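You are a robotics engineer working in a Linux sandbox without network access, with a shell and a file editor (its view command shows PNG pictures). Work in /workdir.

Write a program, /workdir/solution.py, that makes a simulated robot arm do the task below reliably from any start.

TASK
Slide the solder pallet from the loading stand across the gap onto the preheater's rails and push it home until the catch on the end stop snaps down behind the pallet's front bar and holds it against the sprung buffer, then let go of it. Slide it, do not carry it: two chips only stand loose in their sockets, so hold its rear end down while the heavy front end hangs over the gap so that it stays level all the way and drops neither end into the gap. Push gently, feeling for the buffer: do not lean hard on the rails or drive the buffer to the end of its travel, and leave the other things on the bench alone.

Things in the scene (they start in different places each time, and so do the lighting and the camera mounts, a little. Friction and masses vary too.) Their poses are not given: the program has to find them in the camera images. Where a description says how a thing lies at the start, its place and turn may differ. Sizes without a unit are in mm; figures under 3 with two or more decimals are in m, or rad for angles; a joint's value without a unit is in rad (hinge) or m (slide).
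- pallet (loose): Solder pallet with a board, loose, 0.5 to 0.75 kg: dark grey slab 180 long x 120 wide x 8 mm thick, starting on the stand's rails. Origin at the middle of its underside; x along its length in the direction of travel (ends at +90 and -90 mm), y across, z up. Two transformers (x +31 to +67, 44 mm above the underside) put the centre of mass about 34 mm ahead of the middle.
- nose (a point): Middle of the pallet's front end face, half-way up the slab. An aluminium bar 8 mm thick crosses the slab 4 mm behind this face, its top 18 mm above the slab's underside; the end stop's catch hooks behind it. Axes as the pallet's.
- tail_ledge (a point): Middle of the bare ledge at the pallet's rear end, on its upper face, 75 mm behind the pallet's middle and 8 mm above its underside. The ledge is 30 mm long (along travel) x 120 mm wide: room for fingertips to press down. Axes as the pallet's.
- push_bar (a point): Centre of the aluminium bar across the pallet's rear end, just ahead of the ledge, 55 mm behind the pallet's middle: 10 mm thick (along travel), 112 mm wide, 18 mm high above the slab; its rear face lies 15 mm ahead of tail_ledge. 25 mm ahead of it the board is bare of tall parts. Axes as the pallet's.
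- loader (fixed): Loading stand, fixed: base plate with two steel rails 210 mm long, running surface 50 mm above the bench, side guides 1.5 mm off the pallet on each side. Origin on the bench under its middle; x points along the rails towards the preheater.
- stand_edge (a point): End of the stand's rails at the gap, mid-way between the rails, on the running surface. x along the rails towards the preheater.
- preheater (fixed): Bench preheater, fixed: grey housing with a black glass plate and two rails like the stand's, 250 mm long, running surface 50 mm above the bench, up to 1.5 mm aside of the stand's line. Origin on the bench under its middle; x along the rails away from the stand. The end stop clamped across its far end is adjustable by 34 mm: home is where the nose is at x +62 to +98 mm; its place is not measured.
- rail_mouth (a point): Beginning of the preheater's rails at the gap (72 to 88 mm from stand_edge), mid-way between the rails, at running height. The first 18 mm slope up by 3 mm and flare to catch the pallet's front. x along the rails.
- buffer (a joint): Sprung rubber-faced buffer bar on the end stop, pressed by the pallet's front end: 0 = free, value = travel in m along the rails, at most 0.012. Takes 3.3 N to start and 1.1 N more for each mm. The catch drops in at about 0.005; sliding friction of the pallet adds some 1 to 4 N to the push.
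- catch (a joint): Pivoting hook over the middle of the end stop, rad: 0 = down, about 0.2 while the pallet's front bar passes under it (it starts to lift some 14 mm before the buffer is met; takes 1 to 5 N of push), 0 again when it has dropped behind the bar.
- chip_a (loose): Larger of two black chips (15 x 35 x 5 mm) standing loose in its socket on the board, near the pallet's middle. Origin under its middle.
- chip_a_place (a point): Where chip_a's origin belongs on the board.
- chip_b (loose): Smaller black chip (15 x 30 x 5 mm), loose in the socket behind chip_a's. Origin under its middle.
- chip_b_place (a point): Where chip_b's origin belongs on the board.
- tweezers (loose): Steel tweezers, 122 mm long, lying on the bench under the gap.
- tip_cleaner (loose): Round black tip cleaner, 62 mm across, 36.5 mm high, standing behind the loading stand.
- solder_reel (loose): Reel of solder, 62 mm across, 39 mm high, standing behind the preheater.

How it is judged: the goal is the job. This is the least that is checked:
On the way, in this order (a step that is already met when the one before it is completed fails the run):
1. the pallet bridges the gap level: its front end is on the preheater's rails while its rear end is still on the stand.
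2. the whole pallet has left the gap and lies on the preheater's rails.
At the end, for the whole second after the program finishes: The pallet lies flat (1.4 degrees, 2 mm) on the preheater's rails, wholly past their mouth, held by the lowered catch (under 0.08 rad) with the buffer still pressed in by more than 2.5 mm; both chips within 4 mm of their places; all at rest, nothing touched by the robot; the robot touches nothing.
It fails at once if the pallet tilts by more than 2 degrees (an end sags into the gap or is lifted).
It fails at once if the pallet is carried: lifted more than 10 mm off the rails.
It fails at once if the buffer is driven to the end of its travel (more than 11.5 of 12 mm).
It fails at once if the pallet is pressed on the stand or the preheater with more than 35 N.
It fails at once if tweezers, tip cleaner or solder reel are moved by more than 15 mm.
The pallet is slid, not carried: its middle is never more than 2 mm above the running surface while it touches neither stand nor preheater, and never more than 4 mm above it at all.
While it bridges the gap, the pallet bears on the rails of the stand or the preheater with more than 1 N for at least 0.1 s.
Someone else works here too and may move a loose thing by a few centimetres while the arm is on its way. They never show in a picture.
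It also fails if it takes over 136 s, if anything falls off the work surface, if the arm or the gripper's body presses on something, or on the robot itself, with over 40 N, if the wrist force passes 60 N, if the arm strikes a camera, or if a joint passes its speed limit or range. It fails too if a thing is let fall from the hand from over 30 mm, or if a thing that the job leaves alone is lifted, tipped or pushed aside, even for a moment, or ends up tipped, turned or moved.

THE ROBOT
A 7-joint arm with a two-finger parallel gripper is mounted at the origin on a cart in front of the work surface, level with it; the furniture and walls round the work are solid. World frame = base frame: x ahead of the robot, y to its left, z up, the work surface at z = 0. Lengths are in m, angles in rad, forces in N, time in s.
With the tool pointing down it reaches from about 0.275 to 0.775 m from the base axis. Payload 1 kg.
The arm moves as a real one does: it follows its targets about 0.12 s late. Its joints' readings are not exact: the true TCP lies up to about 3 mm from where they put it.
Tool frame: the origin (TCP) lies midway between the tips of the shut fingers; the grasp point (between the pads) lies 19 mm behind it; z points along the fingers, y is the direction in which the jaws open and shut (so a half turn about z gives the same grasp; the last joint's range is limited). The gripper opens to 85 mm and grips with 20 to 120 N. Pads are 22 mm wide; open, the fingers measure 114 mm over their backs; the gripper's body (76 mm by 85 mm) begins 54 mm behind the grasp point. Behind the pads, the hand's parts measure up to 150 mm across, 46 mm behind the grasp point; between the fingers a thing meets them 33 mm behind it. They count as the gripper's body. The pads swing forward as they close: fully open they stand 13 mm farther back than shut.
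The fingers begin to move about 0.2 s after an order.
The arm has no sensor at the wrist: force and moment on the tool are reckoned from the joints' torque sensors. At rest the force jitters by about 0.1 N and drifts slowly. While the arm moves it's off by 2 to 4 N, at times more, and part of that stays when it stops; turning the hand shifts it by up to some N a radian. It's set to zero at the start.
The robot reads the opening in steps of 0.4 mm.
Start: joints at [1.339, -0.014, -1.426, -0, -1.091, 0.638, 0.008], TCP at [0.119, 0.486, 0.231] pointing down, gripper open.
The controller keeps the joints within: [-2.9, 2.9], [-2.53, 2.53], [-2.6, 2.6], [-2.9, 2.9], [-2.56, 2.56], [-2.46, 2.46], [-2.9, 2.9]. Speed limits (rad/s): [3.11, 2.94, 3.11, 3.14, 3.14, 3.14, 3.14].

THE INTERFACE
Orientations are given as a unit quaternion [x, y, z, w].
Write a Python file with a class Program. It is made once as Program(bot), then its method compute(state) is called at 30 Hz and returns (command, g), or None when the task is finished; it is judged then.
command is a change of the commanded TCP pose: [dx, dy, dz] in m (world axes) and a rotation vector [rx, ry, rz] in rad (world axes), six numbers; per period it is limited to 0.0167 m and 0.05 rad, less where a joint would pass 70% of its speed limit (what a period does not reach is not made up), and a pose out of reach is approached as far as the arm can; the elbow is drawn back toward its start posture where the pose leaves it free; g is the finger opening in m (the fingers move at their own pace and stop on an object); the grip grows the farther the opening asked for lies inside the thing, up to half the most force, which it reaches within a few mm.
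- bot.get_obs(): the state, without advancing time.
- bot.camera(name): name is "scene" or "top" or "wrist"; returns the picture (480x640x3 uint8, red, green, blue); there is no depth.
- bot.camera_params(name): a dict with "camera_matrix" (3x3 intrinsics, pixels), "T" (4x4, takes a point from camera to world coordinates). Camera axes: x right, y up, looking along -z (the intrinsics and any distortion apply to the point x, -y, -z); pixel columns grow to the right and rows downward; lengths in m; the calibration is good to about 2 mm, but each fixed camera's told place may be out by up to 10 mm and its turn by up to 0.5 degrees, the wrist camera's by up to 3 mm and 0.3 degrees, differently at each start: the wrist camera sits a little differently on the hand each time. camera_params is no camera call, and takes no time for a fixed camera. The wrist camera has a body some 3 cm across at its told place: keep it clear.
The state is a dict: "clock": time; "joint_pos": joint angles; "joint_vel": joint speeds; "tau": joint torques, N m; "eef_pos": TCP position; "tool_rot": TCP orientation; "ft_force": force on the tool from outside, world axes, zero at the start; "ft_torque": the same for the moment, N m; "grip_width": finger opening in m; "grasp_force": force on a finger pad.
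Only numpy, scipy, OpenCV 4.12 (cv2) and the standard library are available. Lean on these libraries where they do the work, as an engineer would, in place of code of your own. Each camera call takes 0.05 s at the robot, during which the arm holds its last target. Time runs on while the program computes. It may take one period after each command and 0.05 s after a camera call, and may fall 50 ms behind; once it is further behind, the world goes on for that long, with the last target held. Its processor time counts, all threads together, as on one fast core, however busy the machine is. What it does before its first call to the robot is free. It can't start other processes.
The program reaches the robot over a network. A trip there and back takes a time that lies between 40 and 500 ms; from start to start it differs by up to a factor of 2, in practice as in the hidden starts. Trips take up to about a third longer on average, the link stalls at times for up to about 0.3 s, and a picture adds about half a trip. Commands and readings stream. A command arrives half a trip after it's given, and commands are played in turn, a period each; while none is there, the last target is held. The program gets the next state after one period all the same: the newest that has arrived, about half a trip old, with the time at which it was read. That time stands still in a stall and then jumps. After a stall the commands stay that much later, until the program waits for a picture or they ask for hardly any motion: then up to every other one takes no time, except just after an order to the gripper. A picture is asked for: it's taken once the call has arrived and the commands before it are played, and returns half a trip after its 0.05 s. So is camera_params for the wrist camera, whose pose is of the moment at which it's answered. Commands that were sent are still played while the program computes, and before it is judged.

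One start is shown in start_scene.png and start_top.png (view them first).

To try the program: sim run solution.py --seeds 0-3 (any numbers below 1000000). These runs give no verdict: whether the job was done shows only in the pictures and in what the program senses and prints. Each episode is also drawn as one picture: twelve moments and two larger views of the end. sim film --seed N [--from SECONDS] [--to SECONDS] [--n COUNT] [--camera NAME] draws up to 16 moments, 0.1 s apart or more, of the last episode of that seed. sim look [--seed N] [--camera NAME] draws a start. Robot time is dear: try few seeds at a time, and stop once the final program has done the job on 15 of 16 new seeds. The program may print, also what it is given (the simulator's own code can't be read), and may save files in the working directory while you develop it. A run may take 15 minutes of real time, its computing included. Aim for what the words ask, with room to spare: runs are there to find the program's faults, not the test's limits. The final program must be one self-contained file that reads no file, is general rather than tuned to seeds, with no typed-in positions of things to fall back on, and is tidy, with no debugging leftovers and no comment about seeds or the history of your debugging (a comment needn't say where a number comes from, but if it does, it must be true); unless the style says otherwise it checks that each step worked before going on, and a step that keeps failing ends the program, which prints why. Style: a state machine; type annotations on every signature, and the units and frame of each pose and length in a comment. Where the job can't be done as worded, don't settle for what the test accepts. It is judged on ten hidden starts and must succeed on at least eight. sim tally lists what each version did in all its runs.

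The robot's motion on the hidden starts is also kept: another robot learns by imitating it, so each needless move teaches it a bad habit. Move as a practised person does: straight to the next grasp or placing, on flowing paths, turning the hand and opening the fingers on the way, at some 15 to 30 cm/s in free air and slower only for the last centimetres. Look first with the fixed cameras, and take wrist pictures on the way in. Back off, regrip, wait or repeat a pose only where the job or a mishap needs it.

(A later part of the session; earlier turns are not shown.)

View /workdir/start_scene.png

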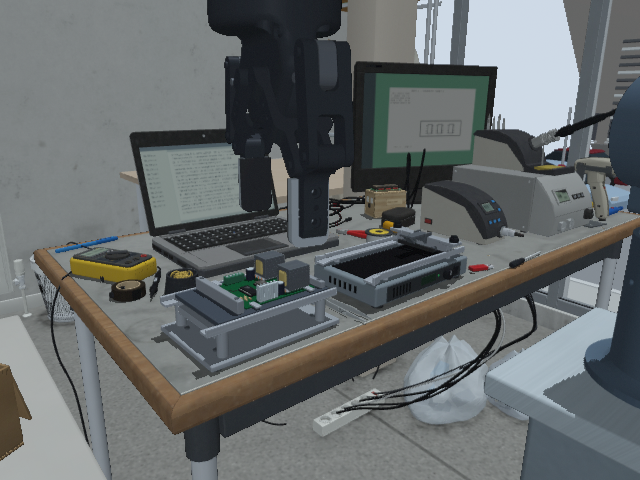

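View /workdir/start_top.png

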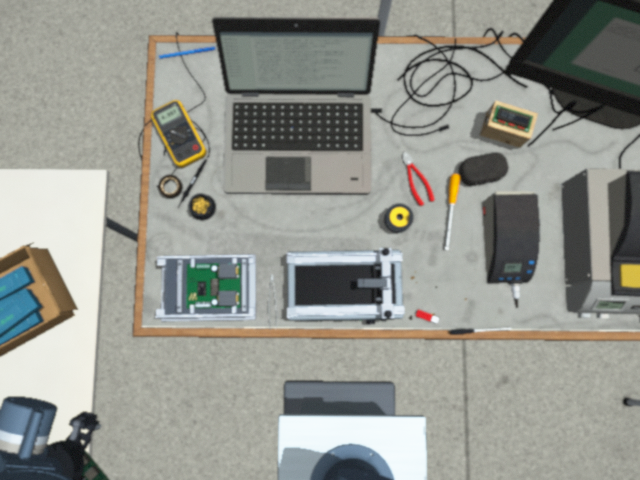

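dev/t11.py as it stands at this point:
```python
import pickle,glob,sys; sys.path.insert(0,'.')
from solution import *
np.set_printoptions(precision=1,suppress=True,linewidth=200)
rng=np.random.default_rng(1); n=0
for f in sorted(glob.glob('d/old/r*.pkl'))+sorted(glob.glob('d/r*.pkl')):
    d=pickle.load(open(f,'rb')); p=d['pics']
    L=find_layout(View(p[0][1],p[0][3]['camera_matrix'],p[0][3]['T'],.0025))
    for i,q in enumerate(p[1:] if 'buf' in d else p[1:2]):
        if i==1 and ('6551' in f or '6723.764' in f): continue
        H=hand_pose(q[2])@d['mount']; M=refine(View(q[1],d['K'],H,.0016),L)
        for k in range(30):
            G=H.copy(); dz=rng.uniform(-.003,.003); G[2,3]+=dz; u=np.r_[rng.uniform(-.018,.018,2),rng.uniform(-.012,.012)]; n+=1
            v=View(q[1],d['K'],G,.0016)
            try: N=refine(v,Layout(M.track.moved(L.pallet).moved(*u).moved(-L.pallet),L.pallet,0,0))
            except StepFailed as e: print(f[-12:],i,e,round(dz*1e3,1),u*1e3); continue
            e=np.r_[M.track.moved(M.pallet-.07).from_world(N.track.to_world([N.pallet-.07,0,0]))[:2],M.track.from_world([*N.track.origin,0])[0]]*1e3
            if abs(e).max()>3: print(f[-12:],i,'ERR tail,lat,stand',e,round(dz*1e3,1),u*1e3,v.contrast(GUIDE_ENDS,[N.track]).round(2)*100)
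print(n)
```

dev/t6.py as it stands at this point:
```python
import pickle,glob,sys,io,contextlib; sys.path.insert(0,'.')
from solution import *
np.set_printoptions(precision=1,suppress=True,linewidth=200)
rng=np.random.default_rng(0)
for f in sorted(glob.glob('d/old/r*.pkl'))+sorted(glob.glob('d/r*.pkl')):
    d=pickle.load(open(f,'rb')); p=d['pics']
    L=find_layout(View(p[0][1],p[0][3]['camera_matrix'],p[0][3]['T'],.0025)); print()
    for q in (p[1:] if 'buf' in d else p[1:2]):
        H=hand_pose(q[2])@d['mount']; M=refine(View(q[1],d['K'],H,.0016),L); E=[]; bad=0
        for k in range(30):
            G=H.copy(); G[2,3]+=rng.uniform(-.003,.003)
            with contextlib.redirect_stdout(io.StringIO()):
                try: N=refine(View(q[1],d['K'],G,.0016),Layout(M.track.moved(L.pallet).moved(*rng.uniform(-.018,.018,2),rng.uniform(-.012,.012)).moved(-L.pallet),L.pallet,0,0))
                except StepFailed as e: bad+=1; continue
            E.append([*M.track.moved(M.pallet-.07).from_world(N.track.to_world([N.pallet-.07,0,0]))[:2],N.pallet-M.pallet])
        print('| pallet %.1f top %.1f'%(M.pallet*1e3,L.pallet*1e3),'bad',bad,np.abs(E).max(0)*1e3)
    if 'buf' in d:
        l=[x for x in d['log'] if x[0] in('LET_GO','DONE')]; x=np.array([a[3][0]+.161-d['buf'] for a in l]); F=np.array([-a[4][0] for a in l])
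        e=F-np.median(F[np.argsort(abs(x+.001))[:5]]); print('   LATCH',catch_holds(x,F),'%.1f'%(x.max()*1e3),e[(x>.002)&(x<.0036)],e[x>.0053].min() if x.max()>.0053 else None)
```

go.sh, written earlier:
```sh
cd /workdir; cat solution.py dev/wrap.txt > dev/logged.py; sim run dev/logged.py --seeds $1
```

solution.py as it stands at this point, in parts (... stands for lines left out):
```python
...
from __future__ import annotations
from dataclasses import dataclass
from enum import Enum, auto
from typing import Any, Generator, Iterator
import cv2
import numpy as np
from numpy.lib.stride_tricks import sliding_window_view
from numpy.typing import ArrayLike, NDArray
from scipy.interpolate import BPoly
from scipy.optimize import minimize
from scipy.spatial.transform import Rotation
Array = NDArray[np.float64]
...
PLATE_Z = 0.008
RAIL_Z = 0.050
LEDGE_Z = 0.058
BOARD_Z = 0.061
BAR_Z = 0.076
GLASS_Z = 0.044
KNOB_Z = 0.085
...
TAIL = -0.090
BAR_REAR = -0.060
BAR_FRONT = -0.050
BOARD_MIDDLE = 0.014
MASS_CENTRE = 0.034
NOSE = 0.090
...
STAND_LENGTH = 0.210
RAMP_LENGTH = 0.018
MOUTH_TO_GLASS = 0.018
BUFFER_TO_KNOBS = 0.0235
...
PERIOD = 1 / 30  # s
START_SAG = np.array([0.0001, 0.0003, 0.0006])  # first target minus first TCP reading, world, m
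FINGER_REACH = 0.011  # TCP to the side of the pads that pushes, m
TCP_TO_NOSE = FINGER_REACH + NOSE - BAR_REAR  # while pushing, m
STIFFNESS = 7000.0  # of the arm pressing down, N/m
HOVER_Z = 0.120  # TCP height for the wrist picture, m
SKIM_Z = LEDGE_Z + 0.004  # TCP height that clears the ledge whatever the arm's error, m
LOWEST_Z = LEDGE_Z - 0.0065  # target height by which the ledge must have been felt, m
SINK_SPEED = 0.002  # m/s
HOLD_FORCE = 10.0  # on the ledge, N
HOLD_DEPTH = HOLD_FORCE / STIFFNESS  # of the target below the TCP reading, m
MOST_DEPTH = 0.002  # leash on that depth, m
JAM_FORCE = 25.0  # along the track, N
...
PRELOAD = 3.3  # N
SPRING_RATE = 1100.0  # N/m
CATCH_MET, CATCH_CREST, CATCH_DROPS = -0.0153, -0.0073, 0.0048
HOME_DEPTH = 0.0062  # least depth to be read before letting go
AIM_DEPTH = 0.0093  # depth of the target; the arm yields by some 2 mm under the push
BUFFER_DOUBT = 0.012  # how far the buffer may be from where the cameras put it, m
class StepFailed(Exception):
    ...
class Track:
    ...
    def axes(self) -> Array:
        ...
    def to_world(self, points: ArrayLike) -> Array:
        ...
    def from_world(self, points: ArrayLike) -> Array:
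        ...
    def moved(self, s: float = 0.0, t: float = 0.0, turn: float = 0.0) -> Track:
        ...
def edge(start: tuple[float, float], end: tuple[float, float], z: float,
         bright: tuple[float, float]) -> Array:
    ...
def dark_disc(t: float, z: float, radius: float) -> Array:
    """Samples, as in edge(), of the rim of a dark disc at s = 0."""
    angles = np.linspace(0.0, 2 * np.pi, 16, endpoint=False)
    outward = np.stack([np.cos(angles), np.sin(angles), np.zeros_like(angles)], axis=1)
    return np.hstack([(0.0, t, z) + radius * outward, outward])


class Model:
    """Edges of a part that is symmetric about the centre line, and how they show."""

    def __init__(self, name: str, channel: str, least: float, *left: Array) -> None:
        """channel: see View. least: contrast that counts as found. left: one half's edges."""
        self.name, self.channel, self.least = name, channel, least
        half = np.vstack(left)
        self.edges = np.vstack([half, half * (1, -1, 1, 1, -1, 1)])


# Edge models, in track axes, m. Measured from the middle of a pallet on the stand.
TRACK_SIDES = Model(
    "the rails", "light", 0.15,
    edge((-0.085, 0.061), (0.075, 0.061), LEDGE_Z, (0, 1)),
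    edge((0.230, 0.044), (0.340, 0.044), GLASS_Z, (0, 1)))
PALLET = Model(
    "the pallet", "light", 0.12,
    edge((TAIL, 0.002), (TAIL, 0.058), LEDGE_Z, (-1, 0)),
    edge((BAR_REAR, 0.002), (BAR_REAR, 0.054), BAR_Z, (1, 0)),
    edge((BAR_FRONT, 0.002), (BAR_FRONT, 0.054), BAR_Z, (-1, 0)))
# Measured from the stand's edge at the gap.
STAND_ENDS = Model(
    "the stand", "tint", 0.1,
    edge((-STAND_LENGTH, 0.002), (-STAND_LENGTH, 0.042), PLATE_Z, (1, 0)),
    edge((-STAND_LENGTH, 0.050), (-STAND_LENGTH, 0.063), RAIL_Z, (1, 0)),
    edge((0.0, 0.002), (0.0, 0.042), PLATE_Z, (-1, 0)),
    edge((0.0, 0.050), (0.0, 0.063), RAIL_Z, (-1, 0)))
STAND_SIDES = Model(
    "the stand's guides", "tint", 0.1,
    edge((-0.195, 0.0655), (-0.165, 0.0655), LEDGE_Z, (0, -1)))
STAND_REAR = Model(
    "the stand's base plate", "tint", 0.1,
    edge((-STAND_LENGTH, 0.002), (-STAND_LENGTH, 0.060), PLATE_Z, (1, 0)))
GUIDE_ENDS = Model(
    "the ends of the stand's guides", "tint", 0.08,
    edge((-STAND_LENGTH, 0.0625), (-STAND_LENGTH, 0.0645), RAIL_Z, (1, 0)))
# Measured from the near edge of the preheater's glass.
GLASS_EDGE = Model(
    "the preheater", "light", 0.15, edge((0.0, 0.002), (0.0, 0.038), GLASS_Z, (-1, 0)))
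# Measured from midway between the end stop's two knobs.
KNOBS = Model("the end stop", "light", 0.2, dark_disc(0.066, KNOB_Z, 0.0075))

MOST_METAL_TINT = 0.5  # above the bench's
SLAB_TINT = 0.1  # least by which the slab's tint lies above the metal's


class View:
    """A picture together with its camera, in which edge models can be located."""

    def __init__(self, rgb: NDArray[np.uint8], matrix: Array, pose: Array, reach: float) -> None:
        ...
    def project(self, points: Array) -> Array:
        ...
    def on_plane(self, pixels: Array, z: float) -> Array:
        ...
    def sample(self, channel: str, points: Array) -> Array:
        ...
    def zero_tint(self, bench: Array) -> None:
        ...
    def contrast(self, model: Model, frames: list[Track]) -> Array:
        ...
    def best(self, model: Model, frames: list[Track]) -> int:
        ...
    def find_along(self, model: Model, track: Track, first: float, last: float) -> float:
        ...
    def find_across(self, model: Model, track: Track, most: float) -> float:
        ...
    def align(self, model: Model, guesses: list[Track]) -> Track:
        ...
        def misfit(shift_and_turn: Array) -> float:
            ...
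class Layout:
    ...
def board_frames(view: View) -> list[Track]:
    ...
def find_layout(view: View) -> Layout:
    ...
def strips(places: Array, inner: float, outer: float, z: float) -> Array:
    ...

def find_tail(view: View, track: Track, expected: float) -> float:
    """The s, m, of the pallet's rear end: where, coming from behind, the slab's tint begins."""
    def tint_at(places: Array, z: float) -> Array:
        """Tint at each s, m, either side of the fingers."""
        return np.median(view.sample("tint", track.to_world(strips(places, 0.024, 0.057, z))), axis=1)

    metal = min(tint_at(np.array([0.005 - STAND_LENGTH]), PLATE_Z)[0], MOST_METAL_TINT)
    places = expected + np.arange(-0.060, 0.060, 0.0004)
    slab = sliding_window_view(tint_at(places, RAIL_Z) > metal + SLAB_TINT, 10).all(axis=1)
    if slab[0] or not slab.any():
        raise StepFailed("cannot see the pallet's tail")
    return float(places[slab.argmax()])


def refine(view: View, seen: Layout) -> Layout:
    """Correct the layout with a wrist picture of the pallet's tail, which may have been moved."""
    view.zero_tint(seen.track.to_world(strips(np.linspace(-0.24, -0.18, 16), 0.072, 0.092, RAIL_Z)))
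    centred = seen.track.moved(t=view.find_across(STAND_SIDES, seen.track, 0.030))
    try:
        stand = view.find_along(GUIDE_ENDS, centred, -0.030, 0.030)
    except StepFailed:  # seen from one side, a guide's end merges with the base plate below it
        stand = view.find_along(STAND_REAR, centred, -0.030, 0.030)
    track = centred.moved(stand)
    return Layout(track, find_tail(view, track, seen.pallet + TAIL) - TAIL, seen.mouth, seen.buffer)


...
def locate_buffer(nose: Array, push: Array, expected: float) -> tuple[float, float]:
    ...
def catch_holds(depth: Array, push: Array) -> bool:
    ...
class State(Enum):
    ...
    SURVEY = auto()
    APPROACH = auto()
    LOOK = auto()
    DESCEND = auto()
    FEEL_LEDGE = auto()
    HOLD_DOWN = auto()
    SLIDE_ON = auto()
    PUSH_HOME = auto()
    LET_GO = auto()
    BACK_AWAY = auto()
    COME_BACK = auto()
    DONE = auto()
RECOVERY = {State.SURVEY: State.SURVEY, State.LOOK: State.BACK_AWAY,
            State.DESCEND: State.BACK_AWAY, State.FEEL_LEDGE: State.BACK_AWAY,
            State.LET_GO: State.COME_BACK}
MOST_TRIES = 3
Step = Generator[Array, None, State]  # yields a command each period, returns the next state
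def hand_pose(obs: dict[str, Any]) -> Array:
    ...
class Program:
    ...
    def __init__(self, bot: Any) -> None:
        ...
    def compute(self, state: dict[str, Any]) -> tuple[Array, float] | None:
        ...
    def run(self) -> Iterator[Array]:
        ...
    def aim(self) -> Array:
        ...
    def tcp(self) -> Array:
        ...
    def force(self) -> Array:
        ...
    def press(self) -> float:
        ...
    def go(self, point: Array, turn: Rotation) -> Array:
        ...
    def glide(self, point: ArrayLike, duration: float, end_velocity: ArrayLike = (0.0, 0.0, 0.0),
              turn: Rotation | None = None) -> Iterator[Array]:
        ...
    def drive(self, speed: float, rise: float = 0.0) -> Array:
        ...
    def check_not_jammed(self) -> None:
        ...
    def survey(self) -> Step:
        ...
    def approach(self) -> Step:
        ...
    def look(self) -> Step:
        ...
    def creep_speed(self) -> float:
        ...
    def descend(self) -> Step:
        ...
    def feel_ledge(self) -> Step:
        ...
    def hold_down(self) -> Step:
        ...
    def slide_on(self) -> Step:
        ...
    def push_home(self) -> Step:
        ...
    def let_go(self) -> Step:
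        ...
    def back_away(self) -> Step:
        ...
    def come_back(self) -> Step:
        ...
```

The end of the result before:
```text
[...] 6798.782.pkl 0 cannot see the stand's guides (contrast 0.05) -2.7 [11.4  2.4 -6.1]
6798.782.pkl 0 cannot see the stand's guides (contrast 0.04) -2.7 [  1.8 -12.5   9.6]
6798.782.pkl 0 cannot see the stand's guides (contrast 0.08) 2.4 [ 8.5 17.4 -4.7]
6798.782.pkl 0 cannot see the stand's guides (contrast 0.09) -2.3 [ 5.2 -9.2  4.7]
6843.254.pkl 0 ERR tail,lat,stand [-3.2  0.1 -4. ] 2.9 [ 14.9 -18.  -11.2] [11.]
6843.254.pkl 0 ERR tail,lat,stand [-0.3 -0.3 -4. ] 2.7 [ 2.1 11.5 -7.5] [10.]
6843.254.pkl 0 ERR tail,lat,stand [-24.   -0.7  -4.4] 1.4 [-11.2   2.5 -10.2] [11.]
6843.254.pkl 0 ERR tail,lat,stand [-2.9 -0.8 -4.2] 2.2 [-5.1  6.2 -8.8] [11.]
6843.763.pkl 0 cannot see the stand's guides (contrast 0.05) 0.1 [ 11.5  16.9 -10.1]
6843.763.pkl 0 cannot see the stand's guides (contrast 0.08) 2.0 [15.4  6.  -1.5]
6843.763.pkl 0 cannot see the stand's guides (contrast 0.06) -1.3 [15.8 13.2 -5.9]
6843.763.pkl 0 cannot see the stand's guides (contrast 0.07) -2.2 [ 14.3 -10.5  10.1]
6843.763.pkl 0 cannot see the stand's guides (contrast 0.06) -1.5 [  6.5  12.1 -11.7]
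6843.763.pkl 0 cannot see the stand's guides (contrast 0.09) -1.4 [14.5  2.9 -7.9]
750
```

```bash
cd /workdir; sed -i 's/np.linspace(-0.24, -0.18, 16), 0.072, 0.092/np.linspace(-0.26, -0.19, 16), 0.072, 0.125/; s/0.005 - STAND_LENGTH/0.010 - STAND_LENGTH/; s/edge((-0.195, 0.0655), (-0.165, 0.0655)/edge((-0.205, 0.0655), (-0.178, 0.0655)/; s/"the stand.s guides", "tint", 0.1,/"the stand'"'"'s guides", "tint", 0.07,/' solution.py; python3 dev/t11.py; python3 dev/t6.py | grep pallet | cut -c1-120
```

```text
6798.782.pkl 0 cannot see the stand's guides (contrast 0.05) -0.3 [ 15.5 -16.1   5.4]
6798.782.pkl 0 ERR tail,lat,stand [13.2  0.2 43.5] 1.9 [ 14.3 -16.3  -5. ] [10.]
6798.782.pkl 0 ERR tail,lat,stand [ 0.6 -0.4 42.6] -1.5 [14.7  3.6 -9. ] [13.]
6843.254.pkl 0 ERR tail,lat,stand [ 0.7  0.  -3.7] 2.9 [ 14.9 -18.  -11.2] [13.]
6843.254.pkl 0 ERR tail,lat,stand [ 0.6 -0.8 -3.8] 2.2 [-5.1  6.2 -8.8] [11.]
750
| pallet -94.5 top -94.5 bad 0 [1.1 0.8 0.8]
| pallet -97.4 top -97.0 bad 0 [0.9 0.6 0.8]
| pallet -102.1 top -104.5 bad 0 [1.  1.  0.8]
| pallet -96.8 top -98.0 bad 0 [1.4 0.9 0.8]
| pallet -108.4 top -110.0 bad 0 [1.1 0.5 1.2]
| pallet -97.5 top -97.5 bad 0 [1.1 0.7 4.4]
| pallet -108.4 top -110.0 bad 0 [1.2 0.5 0.8]
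| pallet -102.1 top -104.5 bad 0 [1.  0.9 0.4]
| pallet -108.8 top -112.0 bad 0 [1.1 0.6 0.8]
| pallet -105.5 top -107.5 bad 0 [1.4 0.7 1.2]
| pallet -107.4 top -111.0 bad 0 [1.1 0.6 0.8]
| pallet -79.0 top -111.0 bad 0 [1.9 0.9 1.6]
| pallet -106.4 top -110.0 bad 0 [1.5 0.6 0.8]
| pallet -76.4 top -110.0 bad 10 [1.5 0.7 1.2]
| pallet -74.8 top -110.0 bad 0 [1.8 1.1 1.6]
| pallet -107.0 top -111.0 bad 0 [1.3 0.6 0.8]
| pallet -76.6 top -111.0 bad 0 [1.7 0.7 1.2]
| pallet -106.4 top -110.0 bad 0 [1.5 0.6 0.8]
| pallet -76.0 top -110.0 bad 11 [1.2 0.8 0.8]
| pallet -95.9 top -95.5 bad 0 [1.4 0.6 1.2]
| pallet -98.9 top -100.5 bad 0 [1.1 0.8 0.8]
| pallet -98.7 top -99.5 bad 0 [1.  0.5 0.8]
| pallet -107.4 top -111.0 bad 1 [ 1.2  1.  42. ]
| pallet -101.1 top -101.5 bad 0 [1.4 1.  4.4]
| pallet -99.6 top -102.0 bad 0 [1.1 1.3 1.6]
| pallet -105.3 top -108.5 bad 0 [1.3 1.  0.8]
| pallet -109.1 top -111.5 bad 0 [0.9 0.7 0.4]
```

```bash
cd /workdir; python3 - <<'E'
s=open('solution.py').read()
s=s.replace("STAND_SIDES, seen.track, 0.030)","STAND_SIDES, seen.track, TOP_DOUBT)").replace("centred, -0.030, 0.030)","centred, -TOP_DOUBT, TOP_DOUBT)")
s=s.replace("MOST_METAL_TINT = 0.5","TOP_DOUBT = 0.024  # how far the top camera may misplace the stand, m\nMOST_METAL_TINT = 0.5")
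open('solution.py','w').write(s)
E
python3 dev/t11.py; mv d/r*.pkl d/old; sh dev/go.sh 200-203 | grep -v drawn; sh dev/go.sh 204-207 | grep -v drawn; python3 dev/plot.py 8 240
```

View /workdir/d/a.png

```text
6798.782.pkl 0 cannot see the stand's guides (contrast 0.05) -0.3 [ 15.5 -16.1   5.4]
6843.254.pkl 0 ERR tail,lat,stand [ 0.9 -0.1 -3.5] 2.9 [ 14.9 -18.  -11.2] [14.]
750
seed 200: ran (23.37 s, 0.05 s of it while the program computed)
  peaks (forces smoothed over 0.04 s; joint_speed as a share of its limit): {'wrist_N': 14.3, 'joint_speed': 0.2}
  printed:
    The catch holds the pallet (fingertips on the ledge at 57.3 mm, buffer pressed 8.4 mm with 13 N).
    pallet -0.10940000000000039 ledge 0.05731413641823105 t 21.4833
    /workdir/d/r1799227089.435.pkl
seed 201: ran (22.1 s, 0.06 s of it while the program computed)
  peaks (forces smoothed over 0.04 s; joint_speed as a share of its limit): {'wrist_N': 13.96, 'joint_speed': 0.22}
  printed:
    The catch holds the pallet (fingertips on the ledge at 57.3 mm, buffer pressed 7.2 mm with 14 N).
    pallet -0.10710000000000039 ledge 0.05728883416554141 t 20.4417
    /workdir/d/r1799227086.693.pkl
seed 202: ran (22.25 s, 0.06 s of it while the program computed)
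  peaks (forces smoothed over 0.04 s; joint_speed as a share of its limit): {'wrist_N': 14.76, 'joint_speed': 0.21}
  printed:
    The catch holds the pallet (fingertips on the ledge at 57.3 mm, buffer pressed 7.9 mm with 14 N).
    pallet -0.10040000000000038 ledge 0.05731024482312909 t 20.375
    /workdir/d/r1799227088.131.pkl
seed 203: ran (22.97 s, 0.06 s of it while the program computed)
  peaks (forces smoothed over 0.04 s; joint_speed as a share of its limit): {'wrist_N': 15.91, 'joint_speed': 0.2}
  printed:
    The catch holds the pallet (fingertips on the ledge at 57.3 mm, buffer pressed 7.8 mm with 13 N).
    pallet -0.09670000000000037 ledge 0.057339667840371415 t 21.075
    /workdir/d/r1799227087.049.pkl
4 run
seed 204: ran (21.61 s, 0.06 s of it while the program computed)
  peaks (forces smoothed over 0.04 s; joint_speed as a share of its limit): {'wrist_N': 14.09, 'joint_speed': 0.19}
  printed:
    The catch holds the pallet (fingertips on the ledge at 57.3 mm, buffer pressed 7.9 mm with 11 N).
    pallet -0.10830000000000037 ledge 0.05728174957006246 t 19.8833
    /workdir/d/r1799227129.950.pkl
seed 205: ran (22.4 s, 0.05 s of it while the program computed)
  peaks (forces smoothed over 0.04 s; joint_speed as a share of its limit): {'wrist_N': 15.48, 'joint_speed': 0.23}
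  printed:
    The catch holds the pallet (fingertips on the ledge at 57.4 mm, buffer pressed 8.0 mm with 14 N).
    pallet -0.10860000000000039 ledge 0.05736562671151269 t 20.6083
    /workdir/d/r1799227132.964.pkl
seed 206: ran (23.07 s, 0.05 s of it while the program computed)
  peaks (forces smoothed over 0.04 s; joint_speed as a share of its limit): {'wrist_N': 14.57, 'joint_speed': 0.21}
  printed:
    The catch holds the pallet (fingertips on the ledge at 57.3 mm, buffer pressed 7.4 mm with 13 N).
    pallet -0.09460000000000038 ledge 0.05731781836043458 t 21.225
    /workdir/d/r1799227132.328.pkl
seed 207: ran (23.04 s, 0.05 s of it while the program computed)
  peaks (forces smoothed over 0.04 s; joint_speed as a share of its limit): {'wrist_N': 15.82, 'joint_speed': 0.2}
  printed:
    The catch holds the pallet (fingertips on the ledge at 57.3 mm, buffer pressed 8.1 mm with 13 N).
    pallet -0.10830000000000037 ledge 0.05728675491919094 t 21.15
    /workdir/d/r1799227134.192.pkl
4 run
7086.693.pkl depth max 7.2 buf-vision 4.6 press max 12.6 push max 13.5 side 3.6 press min over gap 9.8 press at 175 0.2 z rise in hold 0.04
7087.049.pkl depth max 7.8 buf-vision 0.2 press max 11.6 push max 13.0 side 4.6 press min over gap 8.4 press at 175 -2.5 z rise in hold 0.05
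7088.131.pkl depth max 7.9 buf-vision -2.0 press max 12.3 push max 14.5 side 3.6 press min over gap 9.1 press at 175 -1.3 z rise in hold 0.05
7089.435.pkl depth max 8.4 buf-vision 1.6 press max 12.6 push max 12.7 side 5.8 press min over gap 8.4 press at 175 -2.3 z rise in hold 0.10
7129.950.pkl depth max 7.9 buf-vision 2.4 press max 12.6 push max 11.2 side 5.3 press min over gap 9.1 press at 175 -0.7 z rise in hold 0.05
7132.328.pkl depth max 7.4 buf-vision 5.2 press max 12.3 push max 13.3 side 1.4 press min over gap 9.7 press at 175 -1.1 z rise in hold 0.07
7132.964.pkl depth max 8.0 buf-vision 3.6 press max 14.3 push max 13.7 side 2.1 press min over gap 9.4 press at 175 -0.3 z rise in hold 0.06
7134.192.pkl depth max 8.1 buf-vision 2.6 press max 11.5 push max 12.6 side 2.4 press min over gap 8.4 press at 175 -2.9 z rise in hold 0.07
```

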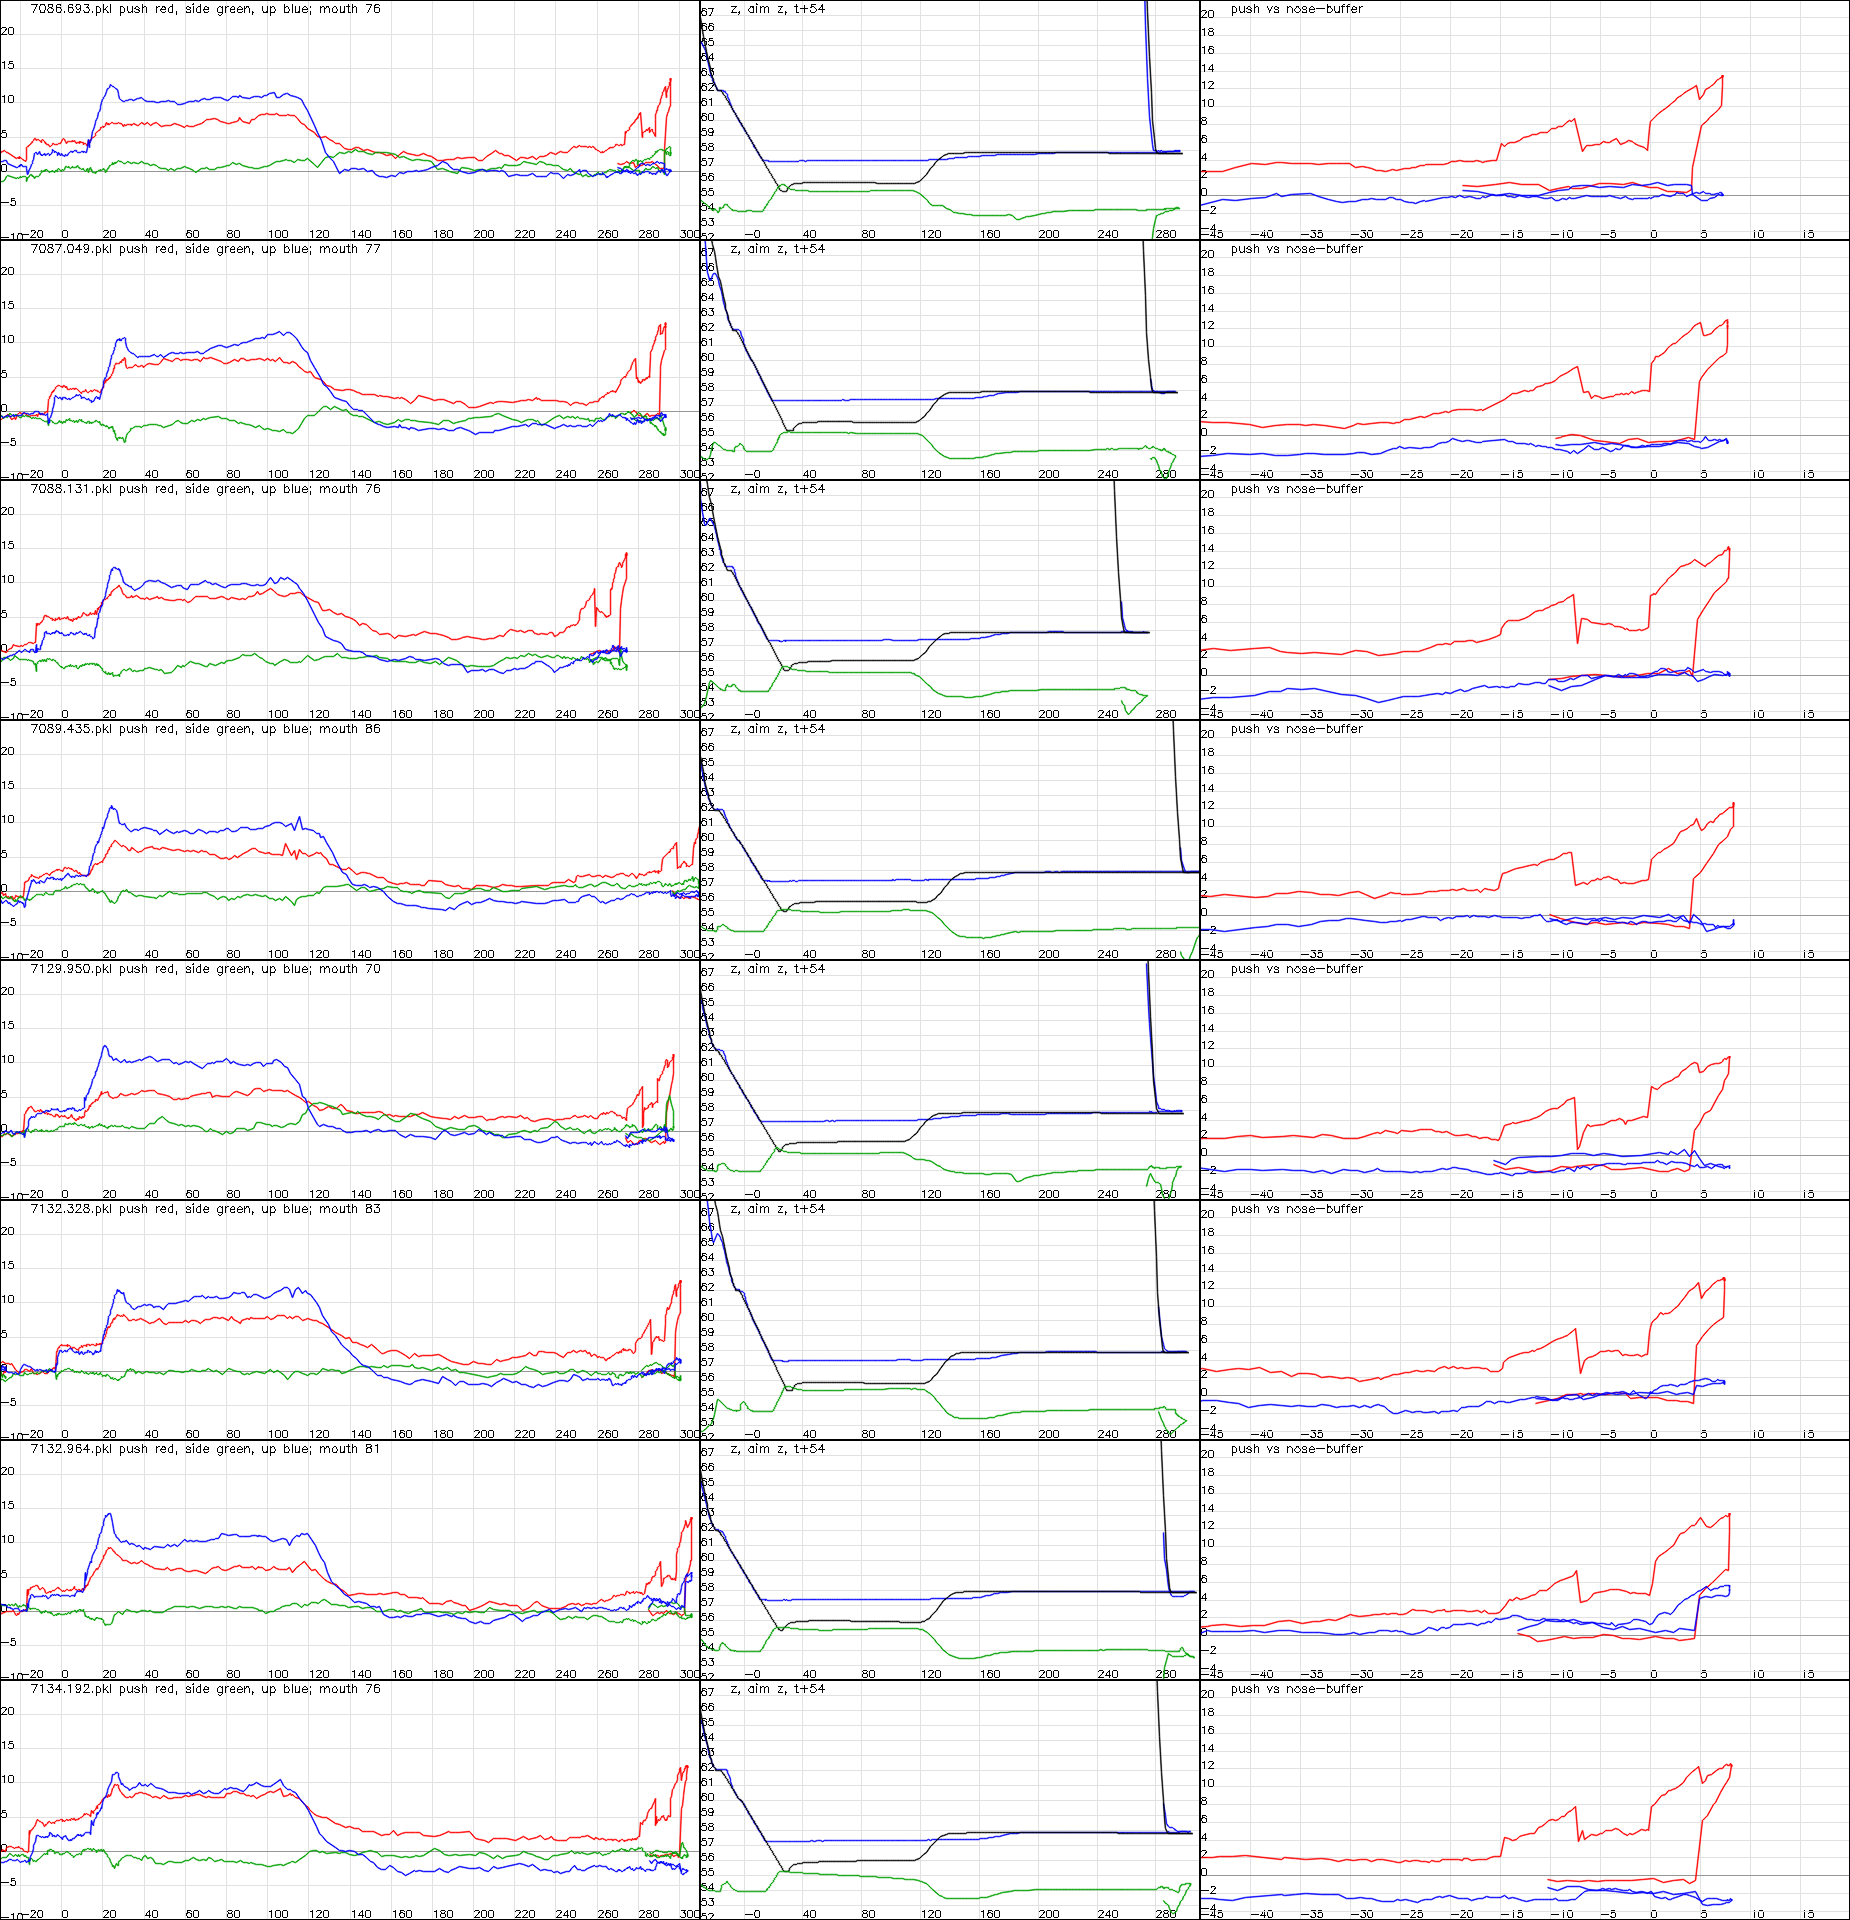

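```bash
cd /workdir; sim run solution.py --seeds 208-211; sim run solution.py --seeds 212-215; python3 - <<'E'
import glob,cv2,numpy as np,os
o=[]
for s in range(200,216):
    f=sorted(glob.glob(f'/workdir/pics/film_*_{s}.png'),key=os.path.getmtime)[-1]; im=cv2.imread(f)
    o.append(np.hstack([im[675+130:675+430,150:450][60:300,:],]) if 0 else cv2.resize(im[675+100:675+400,600+100:600+500],(480,360)))
cv2.imwrite('/workdir/d/b.png',np.vstack([np.hstack(o[i:i+4]) for i in range(0,16,4)]))
E
grep -n "DBG\|seed\|lambda" solution.py; sim tally | tail -8
```

View /workdir/d/b.png

```text
seed 208: ran (23.3 s)
  peaks (forces smoothed over 0.04 s; joint_speed as a share of its limit): {'wrist_N': 15.04, 'joint_speed': 0.2}
  printed:
    The catch holds the pallet (fingertips on the ledge at 57.3 mm, buffer pressed 7.6 mm with 14 N).
seed 209: ran (22.65 s)
  peaks (forces smoothed over 0.04 s; joint_speed as a share of its limit): {'wrist_N': 15.23, 'joint_speed': 0.22}
  printed:
    The catch holds the pallet (fingertips on the ledge at 57.3 mm, buffer pressed 8.1 mm with 14 N).
seed 210: ran (22.12 s)
  peaks (forces smoothed over 0.04 s; joint_speed as a share of its limit): {'wrist_N': 17.57, 'joint_speed': 0.23}
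  printed:
    The catch holds the pallet (fingertips on the ledge at 57.3 mm, buffer pressed 7.7 mm with 13 N).
seed 211: ran (21.35 s)
  peaks (forces smoothed over 0.04 s; joint_speed as a share of its limit): {'wrist_N': 15.96, 'joint_speed': 0.22}
  printed:
    The catch holds the pallet (fingertips on the ledge at 57.3 mm, buffer pressed 8.5 mm with 14 N).
seed 208 drawn, picture: /workdir/pics/film_41_208.png
seed 209 drawn, picture: /workdir/pics/film_41_209.png
seed 210 drawn, picture: /workdir/pics/film_41_210.png
seed 211 drawn, picture: /workdir/pics/film_41_211.png
4 run
seed 212: ran (3.58 s)
  peaks (forces smoothed over 0.04 s; joint_speed as a share of its limit): {'wrist_N': 0.07, 'joint_speed': 0.0}
  printed:
    SURVEY failed, trying again: the pallet's board is not in the top picture
    SURVEY failed, trying again: the pallet's board is not in the top picture
    Giving up in SURVEY: the pallet's board is not in the top picture
seed 213: ran (20.35 s)
  peaks (forces smoothed over 0.04 s; joint_speed as a share of its limit): {'wrist_N': 14.91, 'joint_speed': 0.23}
  printed:
    The catch holds the pallet (fingertips on the ledge at 57.4 mm, buffer pressed 8.3 mm with 12 N).
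seed 214: ran (21.74 s)
  peaks (forces smoothed over 0.04 s; joint_speed as a share of its limit): {'wrist_N': 16.81, 'joint_speed': 0.22}
  printed:
    The catch holds the pallet (fingertips on the ledge at 57.3 mm, buffer pressed 8.1 mm with 12 N).
seed 215: ran (4.18 s)
  peaks (forces smoothed over 0.04 s; joint_speed as a share of its limit): {'wrist_N': 0.07, 'joint_speed': 0.0}
  printed:
    SURVEY failed, trying again: the pallet's board is not in the top picture
    SURVEY failed, trying again: the pallet's board is not in the top picture
    Giving up in SURVEY: cannot see the end stop (contrast 0.16)
seed 213 drawn, picture: /workdir/pics/film_45_213.png
seed 214 drawn, picture: /workdir/pics/film_45_214.png
4 run
version 3, dev/logged.py: 3 runs, on seeds 0-2; peak wrist force 15 N, highest fall 0 mm, largest shift of a thing to be left alone 0 mm
version 4, dev/logged.py: 4 runs, on seeds 1,3-5; peak wrist force 14 N, highest fall 0 mm, largest shift of a thing to be left alone 0 mm
version 5, dev/logged.py: 4 runs, on seeds 3,5-7; peak wrist force 16 N, highest fall 0 mm, largest shift of a thing to be left alone 0 mm
version 6, dev/mis.py: 2 runs, on seeds 8-9; peak wrist force 17 N, highest fall 0 mm, largest shift of a thing to be left alone 0 mm
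version 7, dev/mis.py: 2 runs, on seeds 8-9; peak wrist force 18 N, highest fall 0 mm, largest shift of a thing to be left alone 0 mm
version 8, dev/logged.py: 8 runs, on seeds 100-107; peak wrist force 19 N, highest fall 0 mm, largest shift of a thing to be left alone 0 mm
version 9, dev/logged.py: 8 runs, on seeds 200-207; peak wrist force 16 N, highest fall 0 mm, largest shift of a thing to be left alone 0 mm
version 10, solution.py as it stands: 8 runs, on seeds 208-215; peak wrist force 18 N, highest fall 0 mm, largest shift of a thing to be left alone 0 mm
Traceback (most recent call last):
  File "<stdin>", line 4, in <module>
IndexError: list index out of range
```

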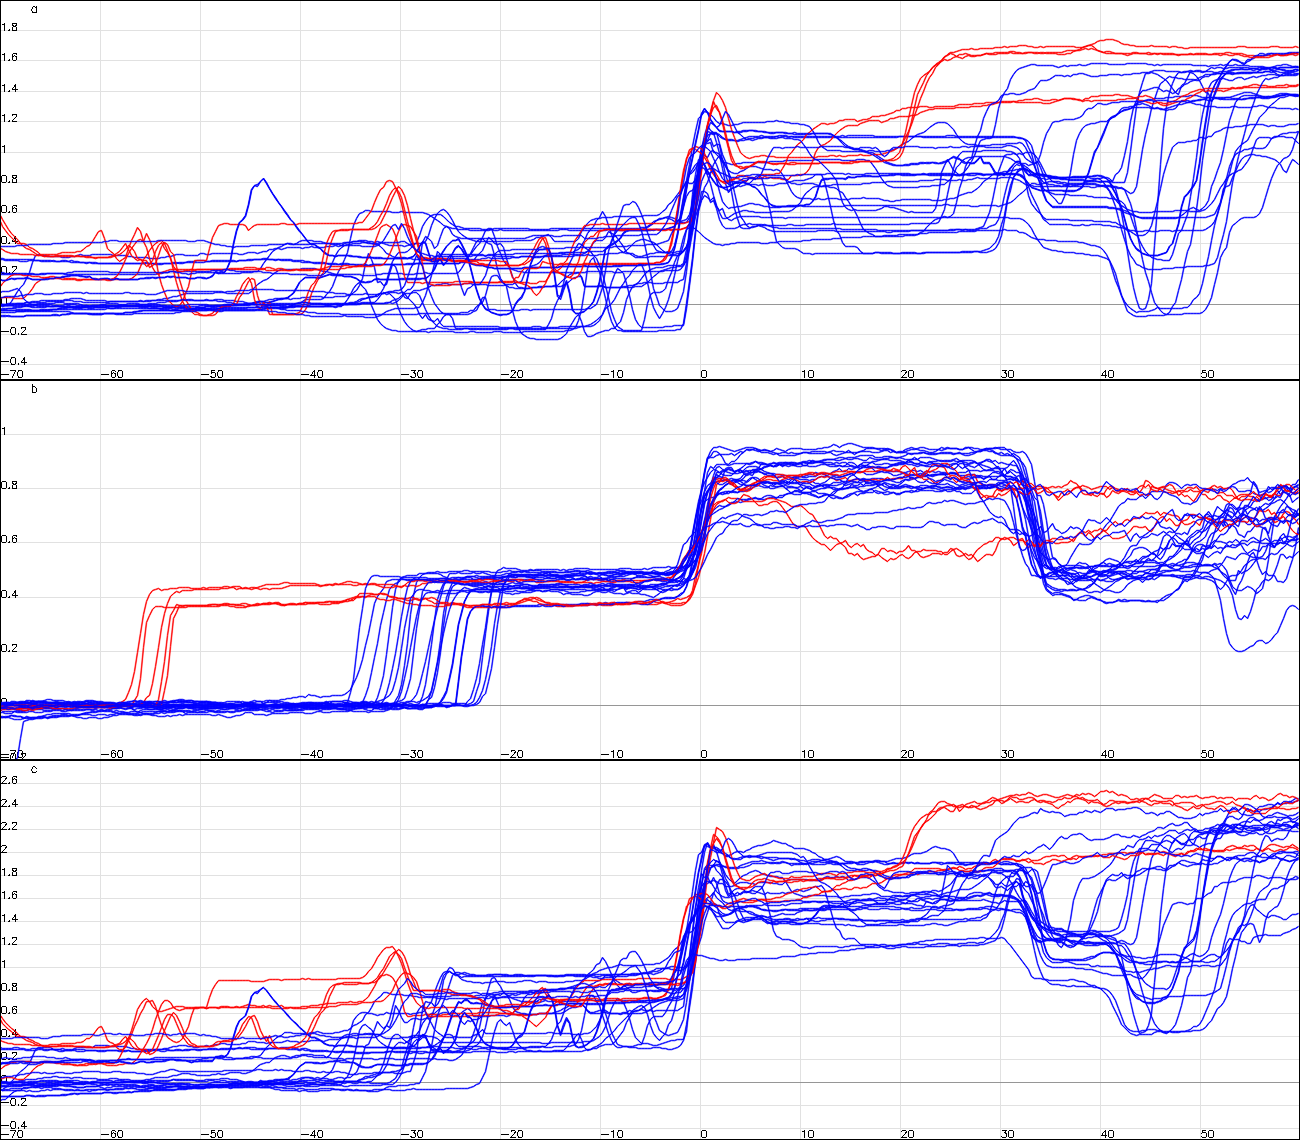

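```bash
cd /workdir; mkdir -p d/top; cat > dev/probe2.py <<'E'
import pickle,time
class Program:
    def __init__(s,bot):
        f=f'/workdir/d/top/{time.time():.4f}.pkl'; pickle.dump((bot.camera('top'),bot.camera_params('top')),open(f,'wb')); print(f)
    def compute(s,st): return None
E
sim run dev/probe2.py --seeds 212,215 | grep pkl; sim run dev/probe2.py --seeds 300-329 | tail -1
cat > dev/t12.py <<'E'
import pickle,glob,sys; sys.path.insert(0,'.')
from solution import *
o=[]
for i,f in enumerate(sorted(glob.glob('d/top/*.pkl'))):
    im,p=pickle.load(open(f,'rb')); v=View(im,p['camera_matrix'],p['T'],.0025)
    try: L=find_layout(v); t='ok'
    except StepFailed as e: t=str(e); print(i,t)
    a=cv2.resize(im[190:370,110:450],None,fx=1.4,fy=1.4); cv2.putText(a,f'{i} {t}',(4,14),0,.5,(255,0,0)); o.append(a)
cv2.imwrite('d/b.png',np.vstack([np.hstack(o[i:i+4]) for i in range(0,32,4)])[...,::-1])
E
python3 dev/t12.py
```

View /workdir/d/b.png

```text
    /workdir/d/top/1799227250.7545.pkl
    /workdir/d/top/1799227250.7497.pkl
30 run
0 the pallet's board is not in the top picture
1 the pallet's board is not in the top picture
3 the pallet's board is not in the top picture
```

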